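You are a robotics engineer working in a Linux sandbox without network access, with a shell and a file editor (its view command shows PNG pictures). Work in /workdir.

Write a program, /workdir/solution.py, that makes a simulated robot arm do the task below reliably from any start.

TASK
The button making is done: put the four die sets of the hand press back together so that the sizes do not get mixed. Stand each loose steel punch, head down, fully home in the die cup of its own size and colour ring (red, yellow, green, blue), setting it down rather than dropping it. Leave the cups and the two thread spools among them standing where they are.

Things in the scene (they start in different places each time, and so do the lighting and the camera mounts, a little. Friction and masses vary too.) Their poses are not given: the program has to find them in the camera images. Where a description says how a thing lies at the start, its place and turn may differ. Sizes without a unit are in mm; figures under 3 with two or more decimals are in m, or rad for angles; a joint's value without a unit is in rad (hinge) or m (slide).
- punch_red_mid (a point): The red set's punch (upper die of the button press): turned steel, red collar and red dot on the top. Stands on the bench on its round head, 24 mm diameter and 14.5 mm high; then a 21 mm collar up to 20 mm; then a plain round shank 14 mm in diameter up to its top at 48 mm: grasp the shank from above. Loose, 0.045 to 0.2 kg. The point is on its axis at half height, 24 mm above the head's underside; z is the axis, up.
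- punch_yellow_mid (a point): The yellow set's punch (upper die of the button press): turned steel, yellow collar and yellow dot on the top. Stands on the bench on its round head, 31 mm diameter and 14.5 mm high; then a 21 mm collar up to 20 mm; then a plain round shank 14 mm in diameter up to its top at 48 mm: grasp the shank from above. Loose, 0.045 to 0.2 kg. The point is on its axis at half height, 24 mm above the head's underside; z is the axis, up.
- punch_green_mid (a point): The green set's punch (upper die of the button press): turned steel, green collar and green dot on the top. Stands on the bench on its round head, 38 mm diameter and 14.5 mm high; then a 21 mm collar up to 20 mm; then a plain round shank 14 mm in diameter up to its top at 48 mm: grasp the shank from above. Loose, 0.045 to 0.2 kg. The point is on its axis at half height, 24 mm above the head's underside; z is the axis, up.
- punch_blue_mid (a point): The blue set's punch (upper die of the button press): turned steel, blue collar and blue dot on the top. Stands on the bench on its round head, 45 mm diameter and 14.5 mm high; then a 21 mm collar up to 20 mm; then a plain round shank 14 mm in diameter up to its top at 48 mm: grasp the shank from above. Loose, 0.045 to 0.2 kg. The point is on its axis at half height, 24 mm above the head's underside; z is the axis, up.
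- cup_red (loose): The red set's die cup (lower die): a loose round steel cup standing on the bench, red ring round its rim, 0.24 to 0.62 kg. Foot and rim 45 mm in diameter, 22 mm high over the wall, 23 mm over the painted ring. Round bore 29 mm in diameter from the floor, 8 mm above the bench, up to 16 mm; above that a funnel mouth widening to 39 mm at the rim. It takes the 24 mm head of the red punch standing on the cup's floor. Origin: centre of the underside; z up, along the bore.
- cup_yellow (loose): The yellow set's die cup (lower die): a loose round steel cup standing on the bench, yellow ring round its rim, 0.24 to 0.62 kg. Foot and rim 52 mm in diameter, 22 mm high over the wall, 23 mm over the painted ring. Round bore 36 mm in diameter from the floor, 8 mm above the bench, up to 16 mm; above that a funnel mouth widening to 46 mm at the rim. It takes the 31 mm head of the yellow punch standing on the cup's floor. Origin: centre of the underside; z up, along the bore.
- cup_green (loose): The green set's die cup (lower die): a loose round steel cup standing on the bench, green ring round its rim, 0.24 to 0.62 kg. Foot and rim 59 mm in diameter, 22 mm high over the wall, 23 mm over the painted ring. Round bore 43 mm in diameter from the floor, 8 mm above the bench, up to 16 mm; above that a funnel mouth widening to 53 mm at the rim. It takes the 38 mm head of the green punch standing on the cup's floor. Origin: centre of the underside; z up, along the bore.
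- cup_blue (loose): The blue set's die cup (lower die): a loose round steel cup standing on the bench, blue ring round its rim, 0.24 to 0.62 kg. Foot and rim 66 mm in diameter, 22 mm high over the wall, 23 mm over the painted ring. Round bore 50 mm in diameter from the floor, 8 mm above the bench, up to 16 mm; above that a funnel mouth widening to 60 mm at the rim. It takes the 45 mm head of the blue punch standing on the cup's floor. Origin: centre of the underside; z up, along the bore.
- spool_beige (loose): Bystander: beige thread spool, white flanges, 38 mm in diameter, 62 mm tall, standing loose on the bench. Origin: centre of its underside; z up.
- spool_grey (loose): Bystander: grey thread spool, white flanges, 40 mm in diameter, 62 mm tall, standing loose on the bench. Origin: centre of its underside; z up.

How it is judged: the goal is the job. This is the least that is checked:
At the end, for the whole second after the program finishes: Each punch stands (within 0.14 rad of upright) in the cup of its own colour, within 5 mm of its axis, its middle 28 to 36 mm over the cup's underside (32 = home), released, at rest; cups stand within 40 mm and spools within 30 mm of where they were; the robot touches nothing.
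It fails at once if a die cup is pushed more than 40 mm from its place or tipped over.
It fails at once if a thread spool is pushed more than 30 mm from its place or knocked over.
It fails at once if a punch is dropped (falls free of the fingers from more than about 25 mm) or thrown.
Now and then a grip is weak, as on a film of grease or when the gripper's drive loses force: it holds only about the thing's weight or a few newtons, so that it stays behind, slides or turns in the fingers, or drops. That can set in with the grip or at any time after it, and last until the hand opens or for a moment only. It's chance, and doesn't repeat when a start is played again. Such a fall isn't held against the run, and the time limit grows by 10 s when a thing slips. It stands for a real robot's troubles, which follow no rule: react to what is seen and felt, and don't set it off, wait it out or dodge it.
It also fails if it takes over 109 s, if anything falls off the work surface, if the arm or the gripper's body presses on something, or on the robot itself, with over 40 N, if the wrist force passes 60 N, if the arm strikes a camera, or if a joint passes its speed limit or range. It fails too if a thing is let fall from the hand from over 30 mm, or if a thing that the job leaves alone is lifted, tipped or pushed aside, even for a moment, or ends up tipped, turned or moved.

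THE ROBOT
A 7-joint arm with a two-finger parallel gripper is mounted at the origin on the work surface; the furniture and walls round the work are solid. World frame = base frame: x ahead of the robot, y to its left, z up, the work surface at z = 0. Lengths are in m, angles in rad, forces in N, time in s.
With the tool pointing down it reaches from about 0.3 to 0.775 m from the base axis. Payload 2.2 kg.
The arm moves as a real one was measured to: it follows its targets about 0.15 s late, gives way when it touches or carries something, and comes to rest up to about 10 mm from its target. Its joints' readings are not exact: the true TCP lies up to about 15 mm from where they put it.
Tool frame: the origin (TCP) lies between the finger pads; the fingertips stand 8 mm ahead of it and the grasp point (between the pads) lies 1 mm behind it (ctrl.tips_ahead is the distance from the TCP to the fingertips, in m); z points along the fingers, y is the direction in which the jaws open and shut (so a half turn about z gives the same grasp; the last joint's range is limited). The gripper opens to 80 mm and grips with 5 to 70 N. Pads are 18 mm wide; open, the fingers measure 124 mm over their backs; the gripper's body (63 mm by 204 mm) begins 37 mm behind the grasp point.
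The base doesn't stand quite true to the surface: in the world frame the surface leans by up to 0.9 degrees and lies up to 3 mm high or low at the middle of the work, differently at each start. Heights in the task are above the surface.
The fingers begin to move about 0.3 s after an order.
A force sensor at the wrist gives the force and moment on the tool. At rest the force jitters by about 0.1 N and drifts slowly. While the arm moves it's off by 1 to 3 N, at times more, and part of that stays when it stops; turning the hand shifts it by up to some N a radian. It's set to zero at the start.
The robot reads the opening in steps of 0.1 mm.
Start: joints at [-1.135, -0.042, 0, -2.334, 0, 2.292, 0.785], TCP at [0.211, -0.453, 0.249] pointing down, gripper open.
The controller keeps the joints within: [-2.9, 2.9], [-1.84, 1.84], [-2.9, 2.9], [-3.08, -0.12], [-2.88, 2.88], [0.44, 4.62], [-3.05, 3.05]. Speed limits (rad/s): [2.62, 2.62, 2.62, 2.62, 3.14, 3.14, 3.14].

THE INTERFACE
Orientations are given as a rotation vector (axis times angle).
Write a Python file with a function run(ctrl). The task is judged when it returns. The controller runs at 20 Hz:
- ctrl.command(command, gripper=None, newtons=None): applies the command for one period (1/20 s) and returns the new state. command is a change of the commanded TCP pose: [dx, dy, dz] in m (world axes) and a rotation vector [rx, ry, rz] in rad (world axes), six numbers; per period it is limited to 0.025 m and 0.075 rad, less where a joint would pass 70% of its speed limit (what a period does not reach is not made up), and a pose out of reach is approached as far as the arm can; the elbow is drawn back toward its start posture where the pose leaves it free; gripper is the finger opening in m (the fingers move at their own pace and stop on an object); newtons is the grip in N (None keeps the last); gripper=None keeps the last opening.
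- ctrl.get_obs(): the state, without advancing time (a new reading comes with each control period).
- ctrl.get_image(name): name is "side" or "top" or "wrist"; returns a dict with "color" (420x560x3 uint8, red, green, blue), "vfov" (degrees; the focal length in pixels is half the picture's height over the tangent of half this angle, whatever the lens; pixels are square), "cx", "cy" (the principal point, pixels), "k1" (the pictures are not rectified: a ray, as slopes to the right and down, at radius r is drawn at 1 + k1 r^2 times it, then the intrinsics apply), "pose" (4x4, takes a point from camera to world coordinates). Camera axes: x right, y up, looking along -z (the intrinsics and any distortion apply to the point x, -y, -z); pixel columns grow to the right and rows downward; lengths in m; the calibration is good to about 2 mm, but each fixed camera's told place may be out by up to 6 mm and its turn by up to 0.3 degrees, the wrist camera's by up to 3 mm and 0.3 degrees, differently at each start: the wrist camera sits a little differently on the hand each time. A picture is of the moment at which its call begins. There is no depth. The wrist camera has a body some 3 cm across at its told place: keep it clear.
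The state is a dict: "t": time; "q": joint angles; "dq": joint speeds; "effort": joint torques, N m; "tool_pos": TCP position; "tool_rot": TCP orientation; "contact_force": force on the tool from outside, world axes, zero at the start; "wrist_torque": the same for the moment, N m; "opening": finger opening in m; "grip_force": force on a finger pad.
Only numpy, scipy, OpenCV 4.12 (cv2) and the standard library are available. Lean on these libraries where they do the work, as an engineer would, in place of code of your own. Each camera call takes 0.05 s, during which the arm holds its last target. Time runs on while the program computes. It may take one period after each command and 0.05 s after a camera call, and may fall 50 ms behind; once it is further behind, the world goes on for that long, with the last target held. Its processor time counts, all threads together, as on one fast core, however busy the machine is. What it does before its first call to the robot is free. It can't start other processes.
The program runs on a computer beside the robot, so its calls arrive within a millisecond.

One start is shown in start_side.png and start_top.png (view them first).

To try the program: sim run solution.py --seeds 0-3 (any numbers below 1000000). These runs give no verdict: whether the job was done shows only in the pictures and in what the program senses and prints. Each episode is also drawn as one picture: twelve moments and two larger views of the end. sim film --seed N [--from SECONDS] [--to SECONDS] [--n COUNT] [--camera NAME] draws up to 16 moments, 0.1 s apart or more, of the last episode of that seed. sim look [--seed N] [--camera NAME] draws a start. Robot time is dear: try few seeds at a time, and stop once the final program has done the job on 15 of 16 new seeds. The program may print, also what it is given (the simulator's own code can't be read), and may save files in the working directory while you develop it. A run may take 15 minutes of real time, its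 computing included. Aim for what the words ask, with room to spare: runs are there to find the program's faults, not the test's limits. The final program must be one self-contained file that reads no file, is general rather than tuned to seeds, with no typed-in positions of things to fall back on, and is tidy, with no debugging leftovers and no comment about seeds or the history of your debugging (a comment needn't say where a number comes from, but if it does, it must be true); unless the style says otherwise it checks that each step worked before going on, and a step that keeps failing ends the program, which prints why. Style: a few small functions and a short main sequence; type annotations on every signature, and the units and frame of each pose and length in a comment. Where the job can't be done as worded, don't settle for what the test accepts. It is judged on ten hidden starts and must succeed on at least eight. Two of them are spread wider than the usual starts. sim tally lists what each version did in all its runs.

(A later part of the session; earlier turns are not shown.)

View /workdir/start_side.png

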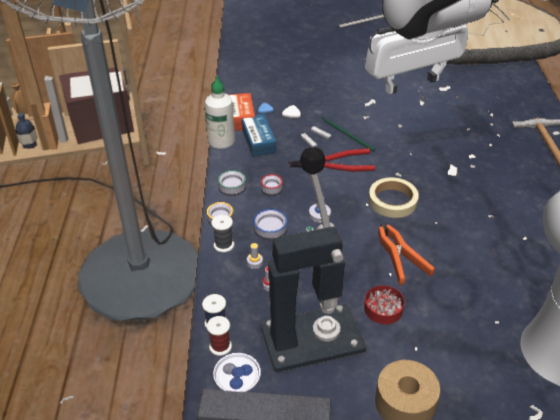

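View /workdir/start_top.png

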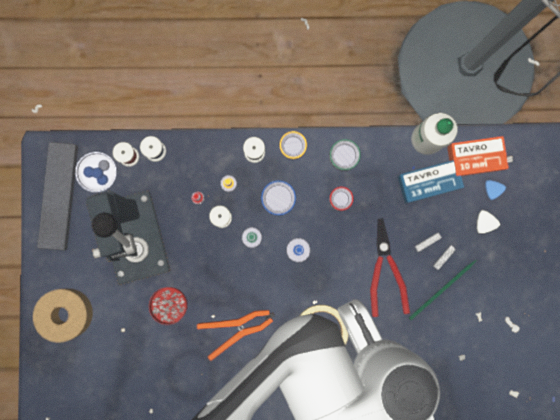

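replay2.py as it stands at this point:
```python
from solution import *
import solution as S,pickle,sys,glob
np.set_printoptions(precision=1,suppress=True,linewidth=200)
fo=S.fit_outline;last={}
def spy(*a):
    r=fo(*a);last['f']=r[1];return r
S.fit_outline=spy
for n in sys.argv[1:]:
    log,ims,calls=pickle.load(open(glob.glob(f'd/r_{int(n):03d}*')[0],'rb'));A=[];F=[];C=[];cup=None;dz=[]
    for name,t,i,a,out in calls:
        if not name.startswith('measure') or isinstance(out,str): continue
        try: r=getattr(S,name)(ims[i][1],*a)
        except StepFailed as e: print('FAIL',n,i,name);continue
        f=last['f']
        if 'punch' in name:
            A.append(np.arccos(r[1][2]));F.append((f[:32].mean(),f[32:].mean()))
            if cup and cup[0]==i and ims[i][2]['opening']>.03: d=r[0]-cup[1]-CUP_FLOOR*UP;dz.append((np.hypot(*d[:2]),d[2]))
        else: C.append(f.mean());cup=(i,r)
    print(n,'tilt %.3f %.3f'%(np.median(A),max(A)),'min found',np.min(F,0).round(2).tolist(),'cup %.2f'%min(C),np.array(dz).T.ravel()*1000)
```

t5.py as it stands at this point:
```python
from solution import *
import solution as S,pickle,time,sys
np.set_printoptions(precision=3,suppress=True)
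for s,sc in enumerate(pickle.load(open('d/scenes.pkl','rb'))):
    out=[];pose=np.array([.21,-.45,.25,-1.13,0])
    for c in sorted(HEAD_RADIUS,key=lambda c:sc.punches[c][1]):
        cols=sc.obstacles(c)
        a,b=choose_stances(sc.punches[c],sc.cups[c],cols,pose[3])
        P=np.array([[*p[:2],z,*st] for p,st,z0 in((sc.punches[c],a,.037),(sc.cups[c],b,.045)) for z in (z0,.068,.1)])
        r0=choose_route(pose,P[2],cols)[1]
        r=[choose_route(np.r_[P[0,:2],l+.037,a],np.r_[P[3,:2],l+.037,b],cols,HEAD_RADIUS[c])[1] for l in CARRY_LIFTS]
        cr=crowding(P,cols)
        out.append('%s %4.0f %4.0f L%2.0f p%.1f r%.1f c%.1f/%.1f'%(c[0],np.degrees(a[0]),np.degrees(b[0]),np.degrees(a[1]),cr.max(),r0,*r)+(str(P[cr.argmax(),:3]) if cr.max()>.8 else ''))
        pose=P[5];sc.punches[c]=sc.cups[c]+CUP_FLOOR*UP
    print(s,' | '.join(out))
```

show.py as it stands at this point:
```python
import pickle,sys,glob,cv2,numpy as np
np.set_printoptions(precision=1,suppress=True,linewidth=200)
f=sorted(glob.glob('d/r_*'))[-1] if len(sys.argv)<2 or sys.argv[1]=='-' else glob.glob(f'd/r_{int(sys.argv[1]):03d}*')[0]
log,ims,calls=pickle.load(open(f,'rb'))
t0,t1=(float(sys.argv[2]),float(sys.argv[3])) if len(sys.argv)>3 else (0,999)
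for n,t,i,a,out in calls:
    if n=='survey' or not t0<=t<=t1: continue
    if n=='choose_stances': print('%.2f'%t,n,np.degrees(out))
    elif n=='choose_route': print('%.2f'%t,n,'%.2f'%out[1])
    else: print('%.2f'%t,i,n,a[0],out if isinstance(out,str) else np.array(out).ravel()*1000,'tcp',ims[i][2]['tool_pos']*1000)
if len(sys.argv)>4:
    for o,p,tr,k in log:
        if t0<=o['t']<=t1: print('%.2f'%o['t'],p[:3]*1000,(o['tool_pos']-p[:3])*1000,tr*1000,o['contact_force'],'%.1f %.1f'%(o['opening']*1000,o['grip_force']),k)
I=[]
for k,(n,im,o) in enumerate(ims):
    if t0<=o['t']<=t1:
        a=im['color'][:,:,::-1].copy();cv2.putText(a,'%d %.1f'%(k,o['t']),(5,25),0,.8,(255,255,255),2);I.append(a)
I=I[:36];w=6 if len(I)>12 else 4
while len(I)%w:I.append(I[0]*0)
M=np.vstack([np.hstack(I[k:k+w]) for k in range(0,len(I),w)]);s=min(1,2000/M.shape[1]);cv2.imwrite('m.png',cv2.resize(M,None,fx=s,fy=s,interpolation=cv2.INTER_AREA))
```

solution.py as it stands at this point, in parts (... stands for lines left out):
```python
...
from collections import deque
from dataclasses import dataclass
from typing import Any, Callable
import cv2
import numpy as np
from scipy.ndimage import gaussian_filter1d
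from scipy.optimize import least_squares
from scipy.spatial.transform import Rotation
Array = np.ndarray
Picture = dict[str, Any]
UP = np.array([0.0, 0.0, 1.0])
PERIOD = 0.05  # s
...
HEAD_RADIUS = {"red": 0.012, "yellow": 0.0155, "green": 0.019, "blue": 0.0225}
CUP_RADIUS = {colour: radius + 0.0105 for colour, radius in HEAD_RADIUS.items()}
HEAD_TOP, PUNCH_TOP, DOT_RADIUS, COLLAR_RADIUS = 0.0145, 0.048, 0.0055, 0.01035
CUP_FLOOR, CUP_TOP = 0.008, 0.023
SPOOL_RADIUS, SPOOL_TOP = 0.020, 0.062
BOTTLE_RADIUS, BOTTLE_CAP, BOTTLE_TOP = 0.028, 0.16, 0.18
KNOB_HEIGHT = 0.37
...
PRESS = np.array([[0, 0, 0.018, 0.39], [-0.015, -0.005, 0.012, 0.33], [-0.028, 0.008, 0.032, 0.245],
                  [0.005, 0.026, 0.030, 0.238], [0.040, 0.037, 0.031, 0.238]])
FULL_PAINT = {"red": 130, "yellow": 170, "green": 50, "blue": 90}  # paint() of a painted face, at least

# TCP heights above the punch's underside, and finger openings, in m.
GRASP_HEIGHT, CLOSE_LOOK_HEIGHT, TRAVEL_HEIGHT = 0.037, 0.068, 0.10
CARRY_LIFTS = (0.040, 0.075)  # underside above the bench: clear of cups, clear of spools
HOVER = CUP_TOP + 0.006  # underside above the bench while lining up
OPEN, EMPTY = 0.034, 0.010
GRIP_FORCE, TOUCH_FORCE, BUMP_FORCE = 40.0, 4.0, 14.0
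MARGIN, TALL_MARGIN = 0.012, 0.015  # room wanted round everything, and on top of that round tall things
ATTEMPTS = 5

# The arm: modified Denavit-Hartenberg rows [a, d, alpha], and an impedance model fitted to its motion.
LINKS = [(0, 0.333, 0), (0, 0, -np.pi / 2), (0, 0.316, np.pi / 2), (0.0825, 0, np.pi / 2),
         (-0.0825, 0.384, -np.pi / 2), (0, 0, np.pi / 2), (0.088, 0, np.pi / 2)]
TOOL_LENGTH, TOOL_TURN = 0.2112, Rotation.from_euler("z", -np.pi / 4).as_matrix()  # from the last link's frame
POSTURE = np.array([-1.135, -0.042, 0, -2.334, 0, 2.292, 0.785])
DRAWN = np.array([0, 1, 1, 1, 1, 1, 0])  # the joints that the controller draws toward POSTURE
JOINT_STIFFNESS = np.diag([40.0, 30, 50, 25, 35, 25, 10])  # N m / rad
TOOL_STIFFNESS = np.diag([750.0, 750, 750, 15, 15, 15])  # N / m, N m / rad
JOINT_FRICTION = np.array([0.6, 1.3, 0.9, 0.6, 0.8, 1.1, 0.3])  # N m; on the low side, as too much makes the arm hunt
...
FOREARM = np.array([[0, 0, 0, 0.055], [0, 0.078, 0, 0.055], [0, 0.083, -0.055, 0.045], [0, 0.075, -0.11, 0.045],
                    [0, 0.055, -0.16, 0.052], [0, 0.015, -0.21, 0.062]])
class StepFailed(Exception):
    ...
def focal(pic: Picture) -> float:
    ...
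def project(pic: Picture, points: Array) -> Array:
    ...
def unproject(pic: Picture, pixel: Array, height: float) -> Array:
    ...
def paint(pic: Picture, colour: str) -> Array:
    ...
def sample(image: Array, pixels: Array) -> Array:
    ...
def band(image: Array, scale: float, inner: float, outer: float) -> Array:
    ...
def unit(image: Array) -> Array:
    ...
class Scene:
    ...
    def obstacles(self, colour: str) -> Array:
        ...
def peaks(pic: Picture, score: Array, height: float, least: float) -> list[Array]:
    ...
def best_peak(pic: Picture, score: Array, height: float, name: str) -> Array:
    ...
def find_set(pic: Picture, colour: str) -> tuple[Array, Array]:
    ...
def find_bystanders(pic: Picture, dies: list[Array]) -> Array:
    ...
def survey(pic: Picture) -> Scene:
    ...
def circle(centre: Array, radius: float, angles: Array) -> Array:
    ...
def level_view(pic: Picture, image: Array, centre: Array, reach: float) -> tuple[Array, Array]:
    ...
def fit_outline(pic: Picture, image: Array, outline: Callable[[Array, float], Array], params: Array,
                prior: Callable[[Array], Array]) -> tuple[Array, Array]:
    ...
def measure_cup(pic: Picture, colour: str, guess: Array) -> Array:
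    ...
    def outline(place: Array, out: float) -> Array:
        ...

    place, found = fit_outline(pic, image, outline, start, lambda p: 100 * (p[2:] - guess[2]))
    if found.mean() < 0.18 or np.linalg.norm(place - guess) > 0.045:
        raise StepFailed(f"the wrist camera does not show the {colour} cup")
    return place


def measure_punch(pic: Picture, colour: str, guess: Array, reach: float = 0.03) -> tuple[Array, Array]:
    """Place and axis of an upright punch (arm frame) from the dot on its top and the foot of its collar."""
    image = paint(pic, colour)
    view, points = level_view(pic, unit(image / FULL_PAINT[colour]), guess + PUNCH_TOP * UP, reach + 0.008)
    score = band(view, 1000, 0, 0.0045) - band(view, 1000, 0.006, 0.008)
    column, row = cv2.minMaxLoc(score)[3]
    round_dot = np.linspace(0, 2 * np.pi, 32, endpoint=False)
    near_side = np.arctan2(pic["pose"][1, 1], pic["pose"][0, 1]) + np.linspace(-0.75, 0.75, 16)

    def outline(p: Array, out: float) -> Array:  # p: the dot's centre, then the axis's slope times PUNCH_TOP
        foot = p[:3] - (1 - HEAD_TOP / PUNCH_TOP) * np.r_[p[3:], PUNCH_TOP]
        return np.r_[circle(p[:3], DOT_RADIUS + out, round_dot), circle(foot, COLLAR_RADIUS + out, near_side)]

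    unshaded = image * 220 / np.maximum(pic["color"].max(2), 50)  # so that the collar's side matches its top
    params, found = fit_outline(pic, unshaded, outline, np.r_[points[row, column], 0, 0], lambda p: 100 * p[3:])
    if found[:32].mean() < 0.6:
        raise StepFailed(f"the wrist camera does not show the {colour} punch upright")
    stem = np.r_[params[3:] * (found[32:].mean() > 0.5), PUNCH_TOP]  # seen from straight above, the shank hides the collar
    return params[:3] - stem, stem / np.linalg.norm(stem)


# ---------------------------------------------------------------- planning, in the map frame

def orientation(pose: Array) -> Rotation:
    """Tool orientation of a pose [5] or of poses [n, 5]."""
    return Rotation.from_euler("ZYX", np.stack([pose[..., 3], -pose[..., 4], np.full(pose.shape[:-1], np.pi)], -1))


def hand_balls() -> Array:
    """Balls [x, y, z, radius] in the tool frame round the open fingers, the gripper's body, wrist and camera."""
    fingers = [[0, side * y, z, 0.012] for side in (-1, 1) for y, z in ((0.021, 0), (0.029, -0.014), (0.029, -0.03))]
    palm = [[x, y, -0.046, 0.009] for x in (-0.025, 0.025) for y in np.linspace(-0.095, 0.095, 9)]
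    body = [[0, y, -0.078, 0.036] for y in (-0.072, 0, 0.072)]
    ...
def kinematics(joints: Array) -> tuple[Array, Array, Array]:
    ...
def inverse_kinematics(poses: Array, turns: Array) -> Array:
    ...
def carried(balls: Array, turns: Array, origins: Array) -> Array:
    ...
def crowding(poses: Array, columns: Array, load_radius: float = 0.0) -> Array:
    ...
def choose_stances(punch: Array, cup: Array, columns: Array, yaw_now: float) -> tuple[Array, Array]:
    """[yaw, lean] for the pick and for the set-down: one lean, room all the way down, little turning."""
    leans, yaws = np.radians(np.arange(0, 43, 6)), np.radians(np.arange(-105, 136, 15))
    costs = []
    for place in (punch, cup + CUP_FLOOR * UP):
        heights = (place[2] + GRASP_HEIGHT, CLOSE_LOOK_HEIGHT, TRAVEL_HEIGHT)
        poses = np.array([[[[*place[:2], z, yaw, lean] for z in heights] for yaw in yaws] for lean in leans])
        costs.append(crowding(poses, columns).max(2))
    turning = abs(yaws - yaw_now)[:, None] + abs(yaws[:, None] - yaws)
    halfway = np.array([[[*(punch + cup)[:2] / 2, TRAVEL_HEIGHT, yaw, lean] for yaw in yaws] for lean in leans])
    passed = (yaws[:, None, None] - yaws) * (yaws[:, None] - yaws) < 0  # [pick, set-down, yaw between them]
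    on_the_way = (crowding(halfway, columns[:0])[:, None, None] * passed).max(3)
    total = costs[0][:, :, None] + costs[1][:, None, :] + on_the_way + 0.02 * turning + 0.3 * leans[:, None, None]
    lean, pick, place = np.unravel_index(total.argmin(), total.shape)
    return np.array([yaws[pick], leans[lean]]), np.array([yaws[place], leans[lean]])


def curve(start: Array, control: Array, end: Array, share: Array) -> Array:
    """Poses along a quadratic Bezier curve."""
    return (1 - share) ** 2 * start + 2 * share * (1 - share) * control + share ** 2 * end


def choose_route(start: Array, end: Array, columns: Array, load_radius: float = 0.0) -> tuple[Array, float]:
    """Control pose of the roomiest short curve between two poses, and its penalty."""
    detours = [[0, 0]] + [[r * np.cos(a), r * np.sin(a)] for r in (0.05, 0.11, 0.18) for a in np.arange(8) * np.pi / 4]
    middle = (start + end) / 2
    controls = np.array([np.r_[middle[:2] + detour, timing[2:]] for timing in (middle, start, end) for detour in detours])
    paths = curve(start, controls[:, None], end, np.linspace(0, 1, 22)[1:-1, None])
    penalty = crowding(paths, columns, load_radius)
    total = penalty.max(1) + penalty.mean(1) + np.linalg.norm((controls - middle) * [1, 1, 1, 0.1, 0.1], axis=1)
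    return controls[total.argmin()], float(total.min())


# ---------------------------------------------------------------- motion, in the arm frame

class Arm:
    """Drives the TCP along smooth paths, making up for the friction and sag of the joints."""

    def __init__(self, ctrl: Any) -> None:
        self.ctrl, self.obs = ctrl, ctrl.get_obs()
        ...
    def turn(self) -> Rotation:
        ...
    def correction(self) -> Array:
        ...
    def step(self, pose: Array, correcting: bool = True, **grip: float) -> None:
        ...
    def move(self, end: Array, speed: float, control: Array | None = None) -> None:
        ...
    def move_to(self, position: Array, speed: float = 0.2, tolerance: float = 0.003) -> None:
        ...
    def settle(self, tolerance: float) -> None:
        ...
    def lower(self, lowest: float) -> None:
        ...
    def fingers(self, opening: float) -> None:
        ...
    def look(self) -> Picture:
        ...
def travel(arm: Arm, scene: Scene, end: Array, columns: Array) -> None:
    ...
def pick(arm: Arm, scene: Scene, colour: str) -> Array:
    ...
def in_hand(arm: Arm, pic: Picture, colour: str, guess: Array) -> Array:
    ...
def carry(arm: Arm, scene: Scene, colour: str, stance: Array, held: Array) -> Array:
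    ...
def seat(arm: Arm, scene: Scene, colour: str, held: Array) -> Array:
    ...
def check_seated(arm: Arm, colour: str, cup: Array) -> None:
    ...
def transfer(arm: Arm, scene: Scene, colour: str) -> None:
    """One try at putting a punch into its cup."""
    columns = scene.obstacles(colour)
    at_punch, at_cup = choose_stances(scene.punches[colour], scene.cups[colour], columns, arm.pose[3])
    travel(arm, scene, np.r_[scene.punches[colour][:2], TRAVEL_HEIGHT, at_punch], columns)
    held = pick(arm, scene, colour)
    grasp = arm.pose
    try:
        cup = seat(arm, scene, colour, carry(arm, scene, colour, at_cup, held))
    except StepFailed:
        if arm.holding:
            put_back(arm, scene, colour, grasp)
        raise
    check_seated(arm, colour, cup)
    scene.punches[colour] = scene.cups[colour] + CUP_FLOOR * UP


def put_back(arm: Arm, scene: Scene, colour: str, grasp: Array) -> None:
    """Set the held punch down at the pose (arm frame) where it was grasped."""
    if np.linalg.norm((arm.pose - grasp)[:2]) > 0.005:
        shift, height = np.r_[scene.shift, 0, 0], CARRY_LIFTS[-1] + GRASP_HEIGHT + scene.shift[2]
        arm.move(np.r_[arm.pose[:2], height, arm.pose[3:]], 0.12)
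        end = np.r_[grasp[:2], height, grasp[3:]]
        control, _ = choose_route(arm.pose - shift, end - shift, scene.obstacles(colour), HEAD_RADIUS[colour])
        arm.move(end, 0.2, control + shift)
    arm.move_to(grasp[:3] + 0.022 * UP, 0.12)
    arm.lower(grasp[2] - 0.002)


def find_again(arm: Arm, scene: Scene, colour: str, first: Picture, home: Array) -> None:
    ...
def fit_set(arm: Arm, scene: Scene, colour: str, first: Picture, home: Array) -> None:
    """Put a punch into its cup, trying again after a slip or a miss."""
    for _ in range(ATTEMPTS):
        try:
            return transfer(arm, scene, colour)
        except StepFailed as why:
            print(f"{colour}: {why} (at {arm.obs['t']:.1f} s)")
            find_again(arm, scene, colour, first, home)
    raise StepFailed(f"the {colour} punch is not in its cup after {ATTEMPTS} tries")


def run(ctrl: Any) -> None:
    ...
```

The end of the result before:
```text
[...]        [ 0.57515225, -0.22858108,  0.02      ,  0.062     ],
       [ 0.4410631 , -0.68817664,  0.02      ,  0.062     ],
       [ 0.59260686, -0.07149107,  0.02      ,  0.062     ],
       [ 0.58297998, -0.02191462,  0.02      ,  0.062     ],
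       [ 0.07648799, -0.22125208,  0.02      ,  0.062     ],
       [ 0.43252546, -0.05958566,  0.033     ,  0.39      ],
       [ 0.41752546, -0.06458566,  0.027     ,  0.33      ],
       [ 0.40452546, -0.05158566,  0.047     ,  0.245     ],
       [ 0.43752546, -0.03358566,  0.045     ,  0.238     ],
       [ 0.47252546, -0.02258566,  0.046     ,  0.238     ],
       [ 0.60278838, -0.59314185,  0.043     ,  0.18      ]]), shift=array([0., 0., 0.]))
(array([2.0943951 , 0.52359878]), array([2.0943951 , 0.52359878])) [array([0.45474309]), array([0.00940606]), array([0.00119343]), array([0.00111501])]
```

```bash
cd /workdir; python3 - <<'E'
s=open('solution.py').read()
def sub(a,b):
    global s
    assert a in s,a
    s=s.replace(a,b)
def rep(a,b,new):
    global s
    i=s.index(a);j=s.index(b,i) if b else len(s);s=s[:i]+new+s[j:]
sub("0.012, 0.015  # room","0.012, 0.012  # room")
sub("np.arange(-105, 136, 15)","np.arange(-100, 141, 10)")
rep("def measure_punch","# ---------------------------------------------------------------- planning",'''def measure_punch(pic: Picture, colour: str, guess: Array, reach: float = 0.03) -> tuple[Array, Array]:
    """Place and axis of a standing punch (arm frame) from the dot on its top and the foot of its collar."""
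    image = paint(pic, colour)
    view, points = level_view(pic, unit(image / FULL_PAINT[colour]), guess + PUNCH_TOP * UP, reach + 0.008)
    column, row = cv2.minMaxLoc(band(view, 1000, 0, 0.0045) - band(view, 1000, 0.006, 0.008))[3]
    unshaded = image * 220 / np.maximum(pic["color"].max(2), 50)  # so that the collar's side matches its top
    round_dot = np.linspace(0, 2 * np.pi, 32, endpoint=False)
    near_side = np.arctan2(pic["pose"][1, 1], pic["pose"][0, 1]) + np.linspace(-0.75, 0.75, 16)

    def outline(p: Array, out: float) -> Array:  # p: the dot's centre, then the tilt about x and y times PUNCH_TOP
        rings = np.r_[circle(0 * UP, DOT_RADIUS + out, round_dot),
                      circle((HEAD_TOP - PUNCH_TOP) * UP, COLLAR_RADIUS + out, near_side)]
        return p[:3] + Rotation.from_rotvec(np.r_[p[3:], 0] / PUNCH_TOP).apply(rings)

    fits = []
    for tilt in circle(0 * UP, 0.014, np.arange(9) * np.pi / 4) * (np.arange(9) > 0)[:, None]:  # upright first
        fits.append(fit_outline(pic, unshaded, outline, np.r_[points[row, column], tilt[:2]], lambda p: 100 * p[3:]))
        params, found = fits[-1]
        if found[:32].mean() > 0.75 and found[32:].mean() > 0.8:
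            axis = Rotation.from_rotvec(np.r_[params[3:], 0] / PUNCH_TOP).apply(UP)
            return params[:3] - PUNCH_TOP * axis, axis
    params, found = fits[0]
    if found[:32].mean() > 0.6:  # seen from straight above, the shank hides the collar
        return params[:3] - PUNCH_TOP * UP, UP
    raise StepFailed(f"the wrist camera does not show the {colour} punch standing")


''')
rep("def choose_route","# ---------------------------------------------------------------- motion",'''def drop_risk(paths: Array, columns: Array, load_radius: float) -> Array:
    """Penalty [n] for carrying along paths [n, k, 5] over things, or beyond the patch on which the dies stand."""
    places = paths[..., None, :2]
    over = (np.linalg.norm(places - columns[:, :2], axis=-1) < columns[:, 2] + load_radius).any(2)
    patch = np.r_[columns[columns[:, 3] < SPOOL_TOP, :2], paths[:, 0, :2]]
    beyond = np.maximum(patch.min(0) - places, places - patch.max(0)).clip(0)
    return 0.5 * over.mean(1) + 30 * beyond.max((1, 2, 3))


def choose_route(start: Array, end: Array, columns: Array, load_radius: float = 0.0) -> tuple[Array, float]:
    """Control pose of the roomiest short curve between two poses, and its penalty."""
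    detours = [[0, 0]] + [[r * np.cos(a), r * np.sin(a)] for r in (0.05, 0.11, 0.18) for a in np.arange(8) * np.pi / 4]
    middle = (start + end) / 2
    controls = np.array([np.r_[middle[:2] + detour, timing[2:]] for timing in (middle, start, end) for detour in detours])
    paths = curve(start, controls[:, None], end, np.linspace(0, 1, 22)[1:-1, None])
    penalty = crowding(paths, columns, load_radius)
    total = penalty.max(1) + penalty.mean(1) + np.linalg.norm((controls - middle) * [1, 1, 1, 0.1, 0.1], axis=1)
    if load_radius:
        total += drop_risk(paths, columns, load_radius)
    return controls[total.argmin()], float(total.min())


''')
sub("    arm.lower(grasp[2] - 0.002)\n","    arm.lower(grasp[2] - 0.002)\n    arm.fingers(OPEN)\n")
sub('''            print(f"{colour}: {why} (at {arm.obs['t']:.1f} s)")
''','''            if arm.holding:
                raise StepFailed(f"the {colour} punch cannot be put down: {why}") from why
            print(f"{colour}: {why} (at {arm.obs['t']:.1f} s)")
''')
open('solution.py','w').write(s)
E
python3 replay2.py $(seq 4 14); python3 t5.py | grep -E '\[|r[1-9]|c[1-9]\../[1-9]'
cat > inj.py <<'E'

_carry = carry
_todo = {}
def carry(arm, scene, colour, stance, held):
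    if colour in _todo: return _carry(arm, scene, colour, stance, held)
    _todo[colour] = 1
    frac = [0.5, 0.93, 0.75, 0.85][(len(_todo) + int(scene.cups['red'][0] * 1e4)) % 4]
    a, b, step, n = arm.obs['tool_pos'][:2].copy(), (scene.cups[colour] + scene.shift)[:2], arm.step, [0]
    def spy(pose, correcting=True, **g):
        if n[0] or np.linalg.norm(pose[:2] - b) < (1 - frac) * np.linalg.norm(a - b):
            n[0] += 1
            if n[0] == 1: g = dict(gripper=0.0165); print('INJECT', colour, frac, round(arm.obs['t'], 1), arm.pose[2].round(3))
            if n[0] == 5: g = dict(gripper=0.0); arm.step = step
        step(pose, correcting, **g)
    arm.step = spy
    r = _carry(arm, scene, colour, stance, held)
    for _ in range(10): arm.step(arm.pose)
    return r
E
cat solution.py inj.py rec.py > dev_inject.py; sim run dev_inject.py --seeds 200-203
```

```text
4 tilt 0.013 0.023 min found [1.0, 1.0] cup 0.53 [ 0.7  1.8  1.6  0.9 -0.9 -2.9 -2.  -1.9]
5 tilt 0.029 0.042 min found [1.0, 1.0] cup 0.47 [ 0.7  1.8  1.6  0.9 -1.1 -2.9 -2.1 -1.4]
6 tilt 0.031 0.043 min found [1.0, 1.0] cup 0.47 [ 1.5  2.7  2.8  1.2 -4.  -2.7 -2.9 -1.6]
7 tilt 0.032 0.041 min found [1.0, 1.0] cup 0.58 [ 1.1  0.8  2.   3.5  0.  -2.5 -2.5 -3.6]
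8 tilt 0.016 0.027 min found [1.0, 1.0] cup 0.45 [ 0.8  1.6  1.5  0.9 -3.1 -1.4 -1.8 -3.2]
9 tilt 0.014 0.018 min found [1.0, 1.0] cup 0.77 [0.8 0.1]
10 tilt 0.030 0.037 min found [1.0, 1.0] cup 0.52 [ 0.9  2.3  1.8  2.  -2.2 -2.5 -1.5 -1.4]
11 tilt 0.031 0.039 min found [1.0, 1.0] cup 0.46 [ 0.   2.6  2.   0.5 -0.9 -2.7 -2.2 -1. ]
12 tilt 0.019 0.031 min found [1.0, 1.0] cup 0.50 [ 0.7  0.4  0.3  0.4 -0.8 -1.7 -1.2 -1.5]
13 tilt 0.018 0.030 min found [1.0, 1.0] cup 0.48 [ 0.9  1.8  0.6  0.5 -1.  -1.9 -3.4 -2.3]
14 tilt 0.030 0.037 min found [1.0, 1.0] cup 0.52 [ 1.   1.8  1.2  2.  -2.9 -2.9 -4.3 -1.7]
36 y   30   90 L18 p0.0 r0.0 c0.6/0.2 | b   90   90 L 0 p0.0 r0.0 c0.2/0.2 | g   80   30 L36 p0.0 r0.0 c0.1/0.1 | r   60   60 L42 p0.9 r0.0 c0.1/0.1[ 0.477 -0.145  0.037]
41 r  -60  -60 L 0 p0.0 r0.0 c0.2/0.2 | g   50   60 L18 p0.0 r0.0 c0.2/0.2 | y   30  100 L42 p1.1 r0.0 c0.2/0.2[ 0.573 -0.352  0.037] | b  100  100 L 6 p0.0 r0.0 c0.2/0.2
seed 200: ran (104.24 s, 1.54 s of it while the program computed)
  peaks (forces smoothed over 0.04 s; joint_speed as a share of its limit): {'wrist_N': 26.49, 'joint_speed': 0.45}
  printed:
    INJECT blue 0.5 7.5 0.081
    blue: the wrist camera does not show the blue punch standing (at 13.3 s)
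    blue: home at 25 s, 0.6 mm off the axis, -0.4 mm high, tilted 0.02 rad
    INJECT green 0.93 35.1 0.081
    green: the punch slipped out of the fingers (at 35.8 s)
    green: the grip on the punch is giving way (at 45.8 s)
    green: home at 60 s, 1.9 mm off the axis, -2.5 mm high, tilted 0.03 rad
    INJECT yellow 0.75 68.2 0.08
    yellow: the punch slipped out of the fingers (at 68.9 s)
    yellow: home at 82 s, 1.5 mm off the axis, -0.6 mm high, tilted 0.04 rad
    INJECT red 0.85 91.0 0.081
    red: the punch slipped out of the fingers (at 91.6 s)
    stopped: the red punch cannot be put down: the wrist camera does not show the red punch standing
    /workdir/d/r_018_2968.pkl
seed 201: ran (52.24 s, 0.94 s of it while the program computed)
  peaks (forces smoothed over 0.04 s; joint_speed as a share of its limit): {'wrist_N': 17.97, 'joint_speed': 0.55}
  printed:
    INJECT red 0.5 9.3 0.074
    red: the punch slipped out of the fingers (at 9.9 s)
    red: the hand bumped into something (at 13.6 s)
    red: the wrist camera does not show the red punch standing (at 23.9 s)
    red: the wrist camera does not show the red punch standing (at 34.8 s)
    red: the wrist camera does not show the red punch standing (at 45.4 s)
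    stopped: the red punch is not in its cup after 5 tries
    /workdir/d/r_015_2969.pkl
seed 202: ran (94.66 s, 1.41 s of it while the program computed)
  peaks (forces smoothed over 0.04 s; joint_speed as a share of its limit): {'wrist_N': 5.6, 'joint_speed': 0.36}
  printed:
    green: the punch slipped out of the fingers (at 6.2 s)
    INJECT green 0.93 14.5 0.081
    green: the punch slipped out of the fingers (at 15.2 s)
    green: home at 30 s, 0.6 mm off the axis, -0.7 mm high, tilted 0.01 rad
    INJECT yellow 0.75 36.8 0.079
    yellow: the punch slipped out of the fingers (at 37.4 s)
    yellow: home at 49 s, 0.8 mm off the axis, -0.9 mm high, tilted 0.01 rad
    INJECT red 0.85 58.5 0.078
    red: the punch slipped out of the fingers (at 59.1 s)
    red: home at 73 s, 1.4 mm off the axis, -1.5 mm high, tilted 0.03 rad
    INJECT blue 0.5 80.1 0.077
    blue: the punch slipped out of the fingers (at 80.8 s)
    blue: home at 93 s, 1.5 mm off the axis, -2.1 mm high, tilted 0.02 rad
    all four punches are home
    /workdir/d/r_016_2972.pkl
seed 203: ran (81.63 s, 1.43 s of it while the program computed)
  peaks (forces smoothed over 0.04 s; joint_speed as a share of its limit): {'wrist_N': 4.54, 'joint_speed': 0.35}
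  printed:
    INJECT yellow 0.93 8.3 0.083
    yellow: the punch slipped out of the fingers (at 8.9 s)
    yellow: home at 22 s, 0.5 mm off the axis, -0.8 mm high, tilted 0.03 rad
    INJECT green 0.75 30.7 0.079
    green: the punch slipped out of the fingers (at 31.4 s)
    green: home at 46 s, 1.5 mm off the axis, -1.9 mm high, tilted 0.03 rad
    INJECT red 0.85 53.3 0.079
    red: the punch slipped out of the fingers (at 54.0 s)
    red: the wrist camera does not show the red punch standing (at 61.4 s)
    red: the wrist camera does not show the red punch standing (at 66.6 s)
    red: the wrist camera does not show the red punch standing (at 71.9 s)
    red: the wrist camera does not show the red punch standing (at 77.3 s)
    stopped: the red punch is not in its cup after 5 tries
    /workdir/d/r_017_2971.pkl
seed 200 drawn, picture: /workdir/pics/film_29_200.png
seed 201 drawn, picture: /workdir/pics/film_29_201.png
seed 202 drawn, picture: /workdir/pics/film_29_202.png
seed 203 drawn, picture: /workdir/pics/film_29_203.png
4 run
```

```bash
cd /workdir; python3 show.py 15 8 25; cp m.png a.png; python3 show.py 17 52 68; cp m.png b.png; python3 show.py 18 88 110; cp m.png c.png; python3 show.py 18 5 15
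```

View /workdir/a.png

View /workdir/b.png

View /workdir/c.png

View /workdir/m.png

```text
11.64 5 measure_punch red [ 493.7 -233.6 -103.7    0.     0.  1000. ] tcp [ 530.5 -220.4   95.8]
11.64 choose_stances [[90. 24.]
 [90. 24.]]
11.71 choose_route 0.00
12.84 6 measure_punch red [ 511.8 -244.1 -173.4    0.     0.  1000. ] tcp [ 493.4 -232.3   96.7]
15.00 7 measure_punch red StepFailed('the wrist camera does not show the red punch standing') tcp [ 498.2 -236.2   96.9]
15.00 choose_route 0.00
18.90 choose_stances [[140.  30.]
 [100.  30.]]
18.90 choose_route 0.00
24.00 9 measure_punch red StepFailed('the wrist camera does not show the red punch standing') tcp [ 495.1 -221.5   95.7]
24.30 10 measure_punch red StepFailed('the wrist camera does not show the red punch standing') tcp [ 494.1 -224.8   95.8]
24.38 choose_route 0.00
52.07 28 measure_punch red [ 496.4 -218.5   43.3   15.9   22.3  999.6] tcp [ 496.  -217.9   79. ]
52.07 28 in_hand red [-11.4   0.8  33.8] tcp [ 496.  -217.9   79. ]
55.73 29 measure_punch red StepFailed('the wrist camera does not show the red punch standing') tcp [ 552.  -433.2  100.9]
55.73 choose_route 0.00
59.02 choose_stances [[-70.   0.]
 [-70.   0.]]
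59.02 choose_route 0.00
61.42 31 measure_punch red StepFailed('the wrist camera does not show the red punch standing') tcp [ 553.5 -437.6  101.5]
61.84 32 measure_punch red StepFailed('the wrist camera does not show the red punch standing') tcp [ 552.9 -438.6  101. ]
61.84 choose_route 0.00
64.24 choose_stances [[-70.   0.]
 [-70.   0.]]
64.24 choose_route 0.00
66.69 34 measure_punch red StepFailed('the wrist camera does not show the red punch standing') tcp [ 552.3 -439.2  101.5]
67.19 35 measure_punch red StepFailed('the wrist camera does not show the red punch standing') tcp [ 552.4 -439.1   99.8]
67.19 choose_route 0.00
88.97 46 measure_punch red [ 536.7 -166.1   45.3   10.9   22.5  999.7] tcp [ 537.  -166.6   81. ]
88.97 46 in_hand red [-17.5  -0.3  31.1] tcp [ 537.  -166.6   81. ]
93.37 47 measure_punch red StepFailed('the wrist camera does not show the red punch standing') tcp [ 452.2 -438.6  103.4]
93.37 choose_route 0.00
96.87 choose_stances [[-70.   0.]
 [-70.   0.]]
96.87 choose_route 0.00
99.12 49 measure_punch red [ 449.4 -467.6  -26.3    0.     0.  1000. ] tcp [ 453.7 -443.9  104.2]
100.42 50 measure_punch red [ 451.8 -467.   -14.5    0.     0.  1000. ] tcp [ 450.  -468.7   42.3]
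102.82 51 measure_punch red StepFailed('the wrist camera does not show the red punch standing') tcp [ 452.1 -465.    17.6]
102.82 51 in_hand red StepFailed('the wrist camera does not show the red punch standing') tcp [ 452.1 -465.    17.6]
5.67 3 measure_punch blue [ 364.8 -423.8    5.2  -11.9   13.   999.8] tcp [ 364.1 -422.9   40.2]
5.67 3 in_hand blue [ 0.8 -0.3 35.1] tcp [ 364.1 -422.9   40.2]
5.67 choose_route 0.18
5.72 choose_route 0.18
6.83 4 measure_punch blue [ 363.1 -421.9   43.4   -5.9    6.9 1000. ] tcp [ 362.6 -421.2   78.5]
6.83 4 in_hand blue [ 0.8 -0.3 35.1] tcp [ 362.6 -421.2   78.5]
9.07 5 measure_punch blue StepFailed('the wrist camera does not show the blue punch standing') tcp [ 478.9 -318.7   79.9]
9.12 5 in_hand blue StepFailed('the wrist camera does not show the blue punch standing') tcp [ 478.9 -318.7   79.9]
9.72 choose_route 0.73
14.47 6 measure_punch blue [ 363.6 -422.9    2.8  -13.8   14.4  999.8] tcp [ 363.8 -420.8  102.7]
14.47 choose_stances [[-70.   0.]
 [-70.   0.]]
14.53 choose_route 0.00
14.83 7 measure_punch blue [ 363.5 -422.9    3.   -13.3   13.   999.8] tcp [ 364.3 -421.4  102.8]
```

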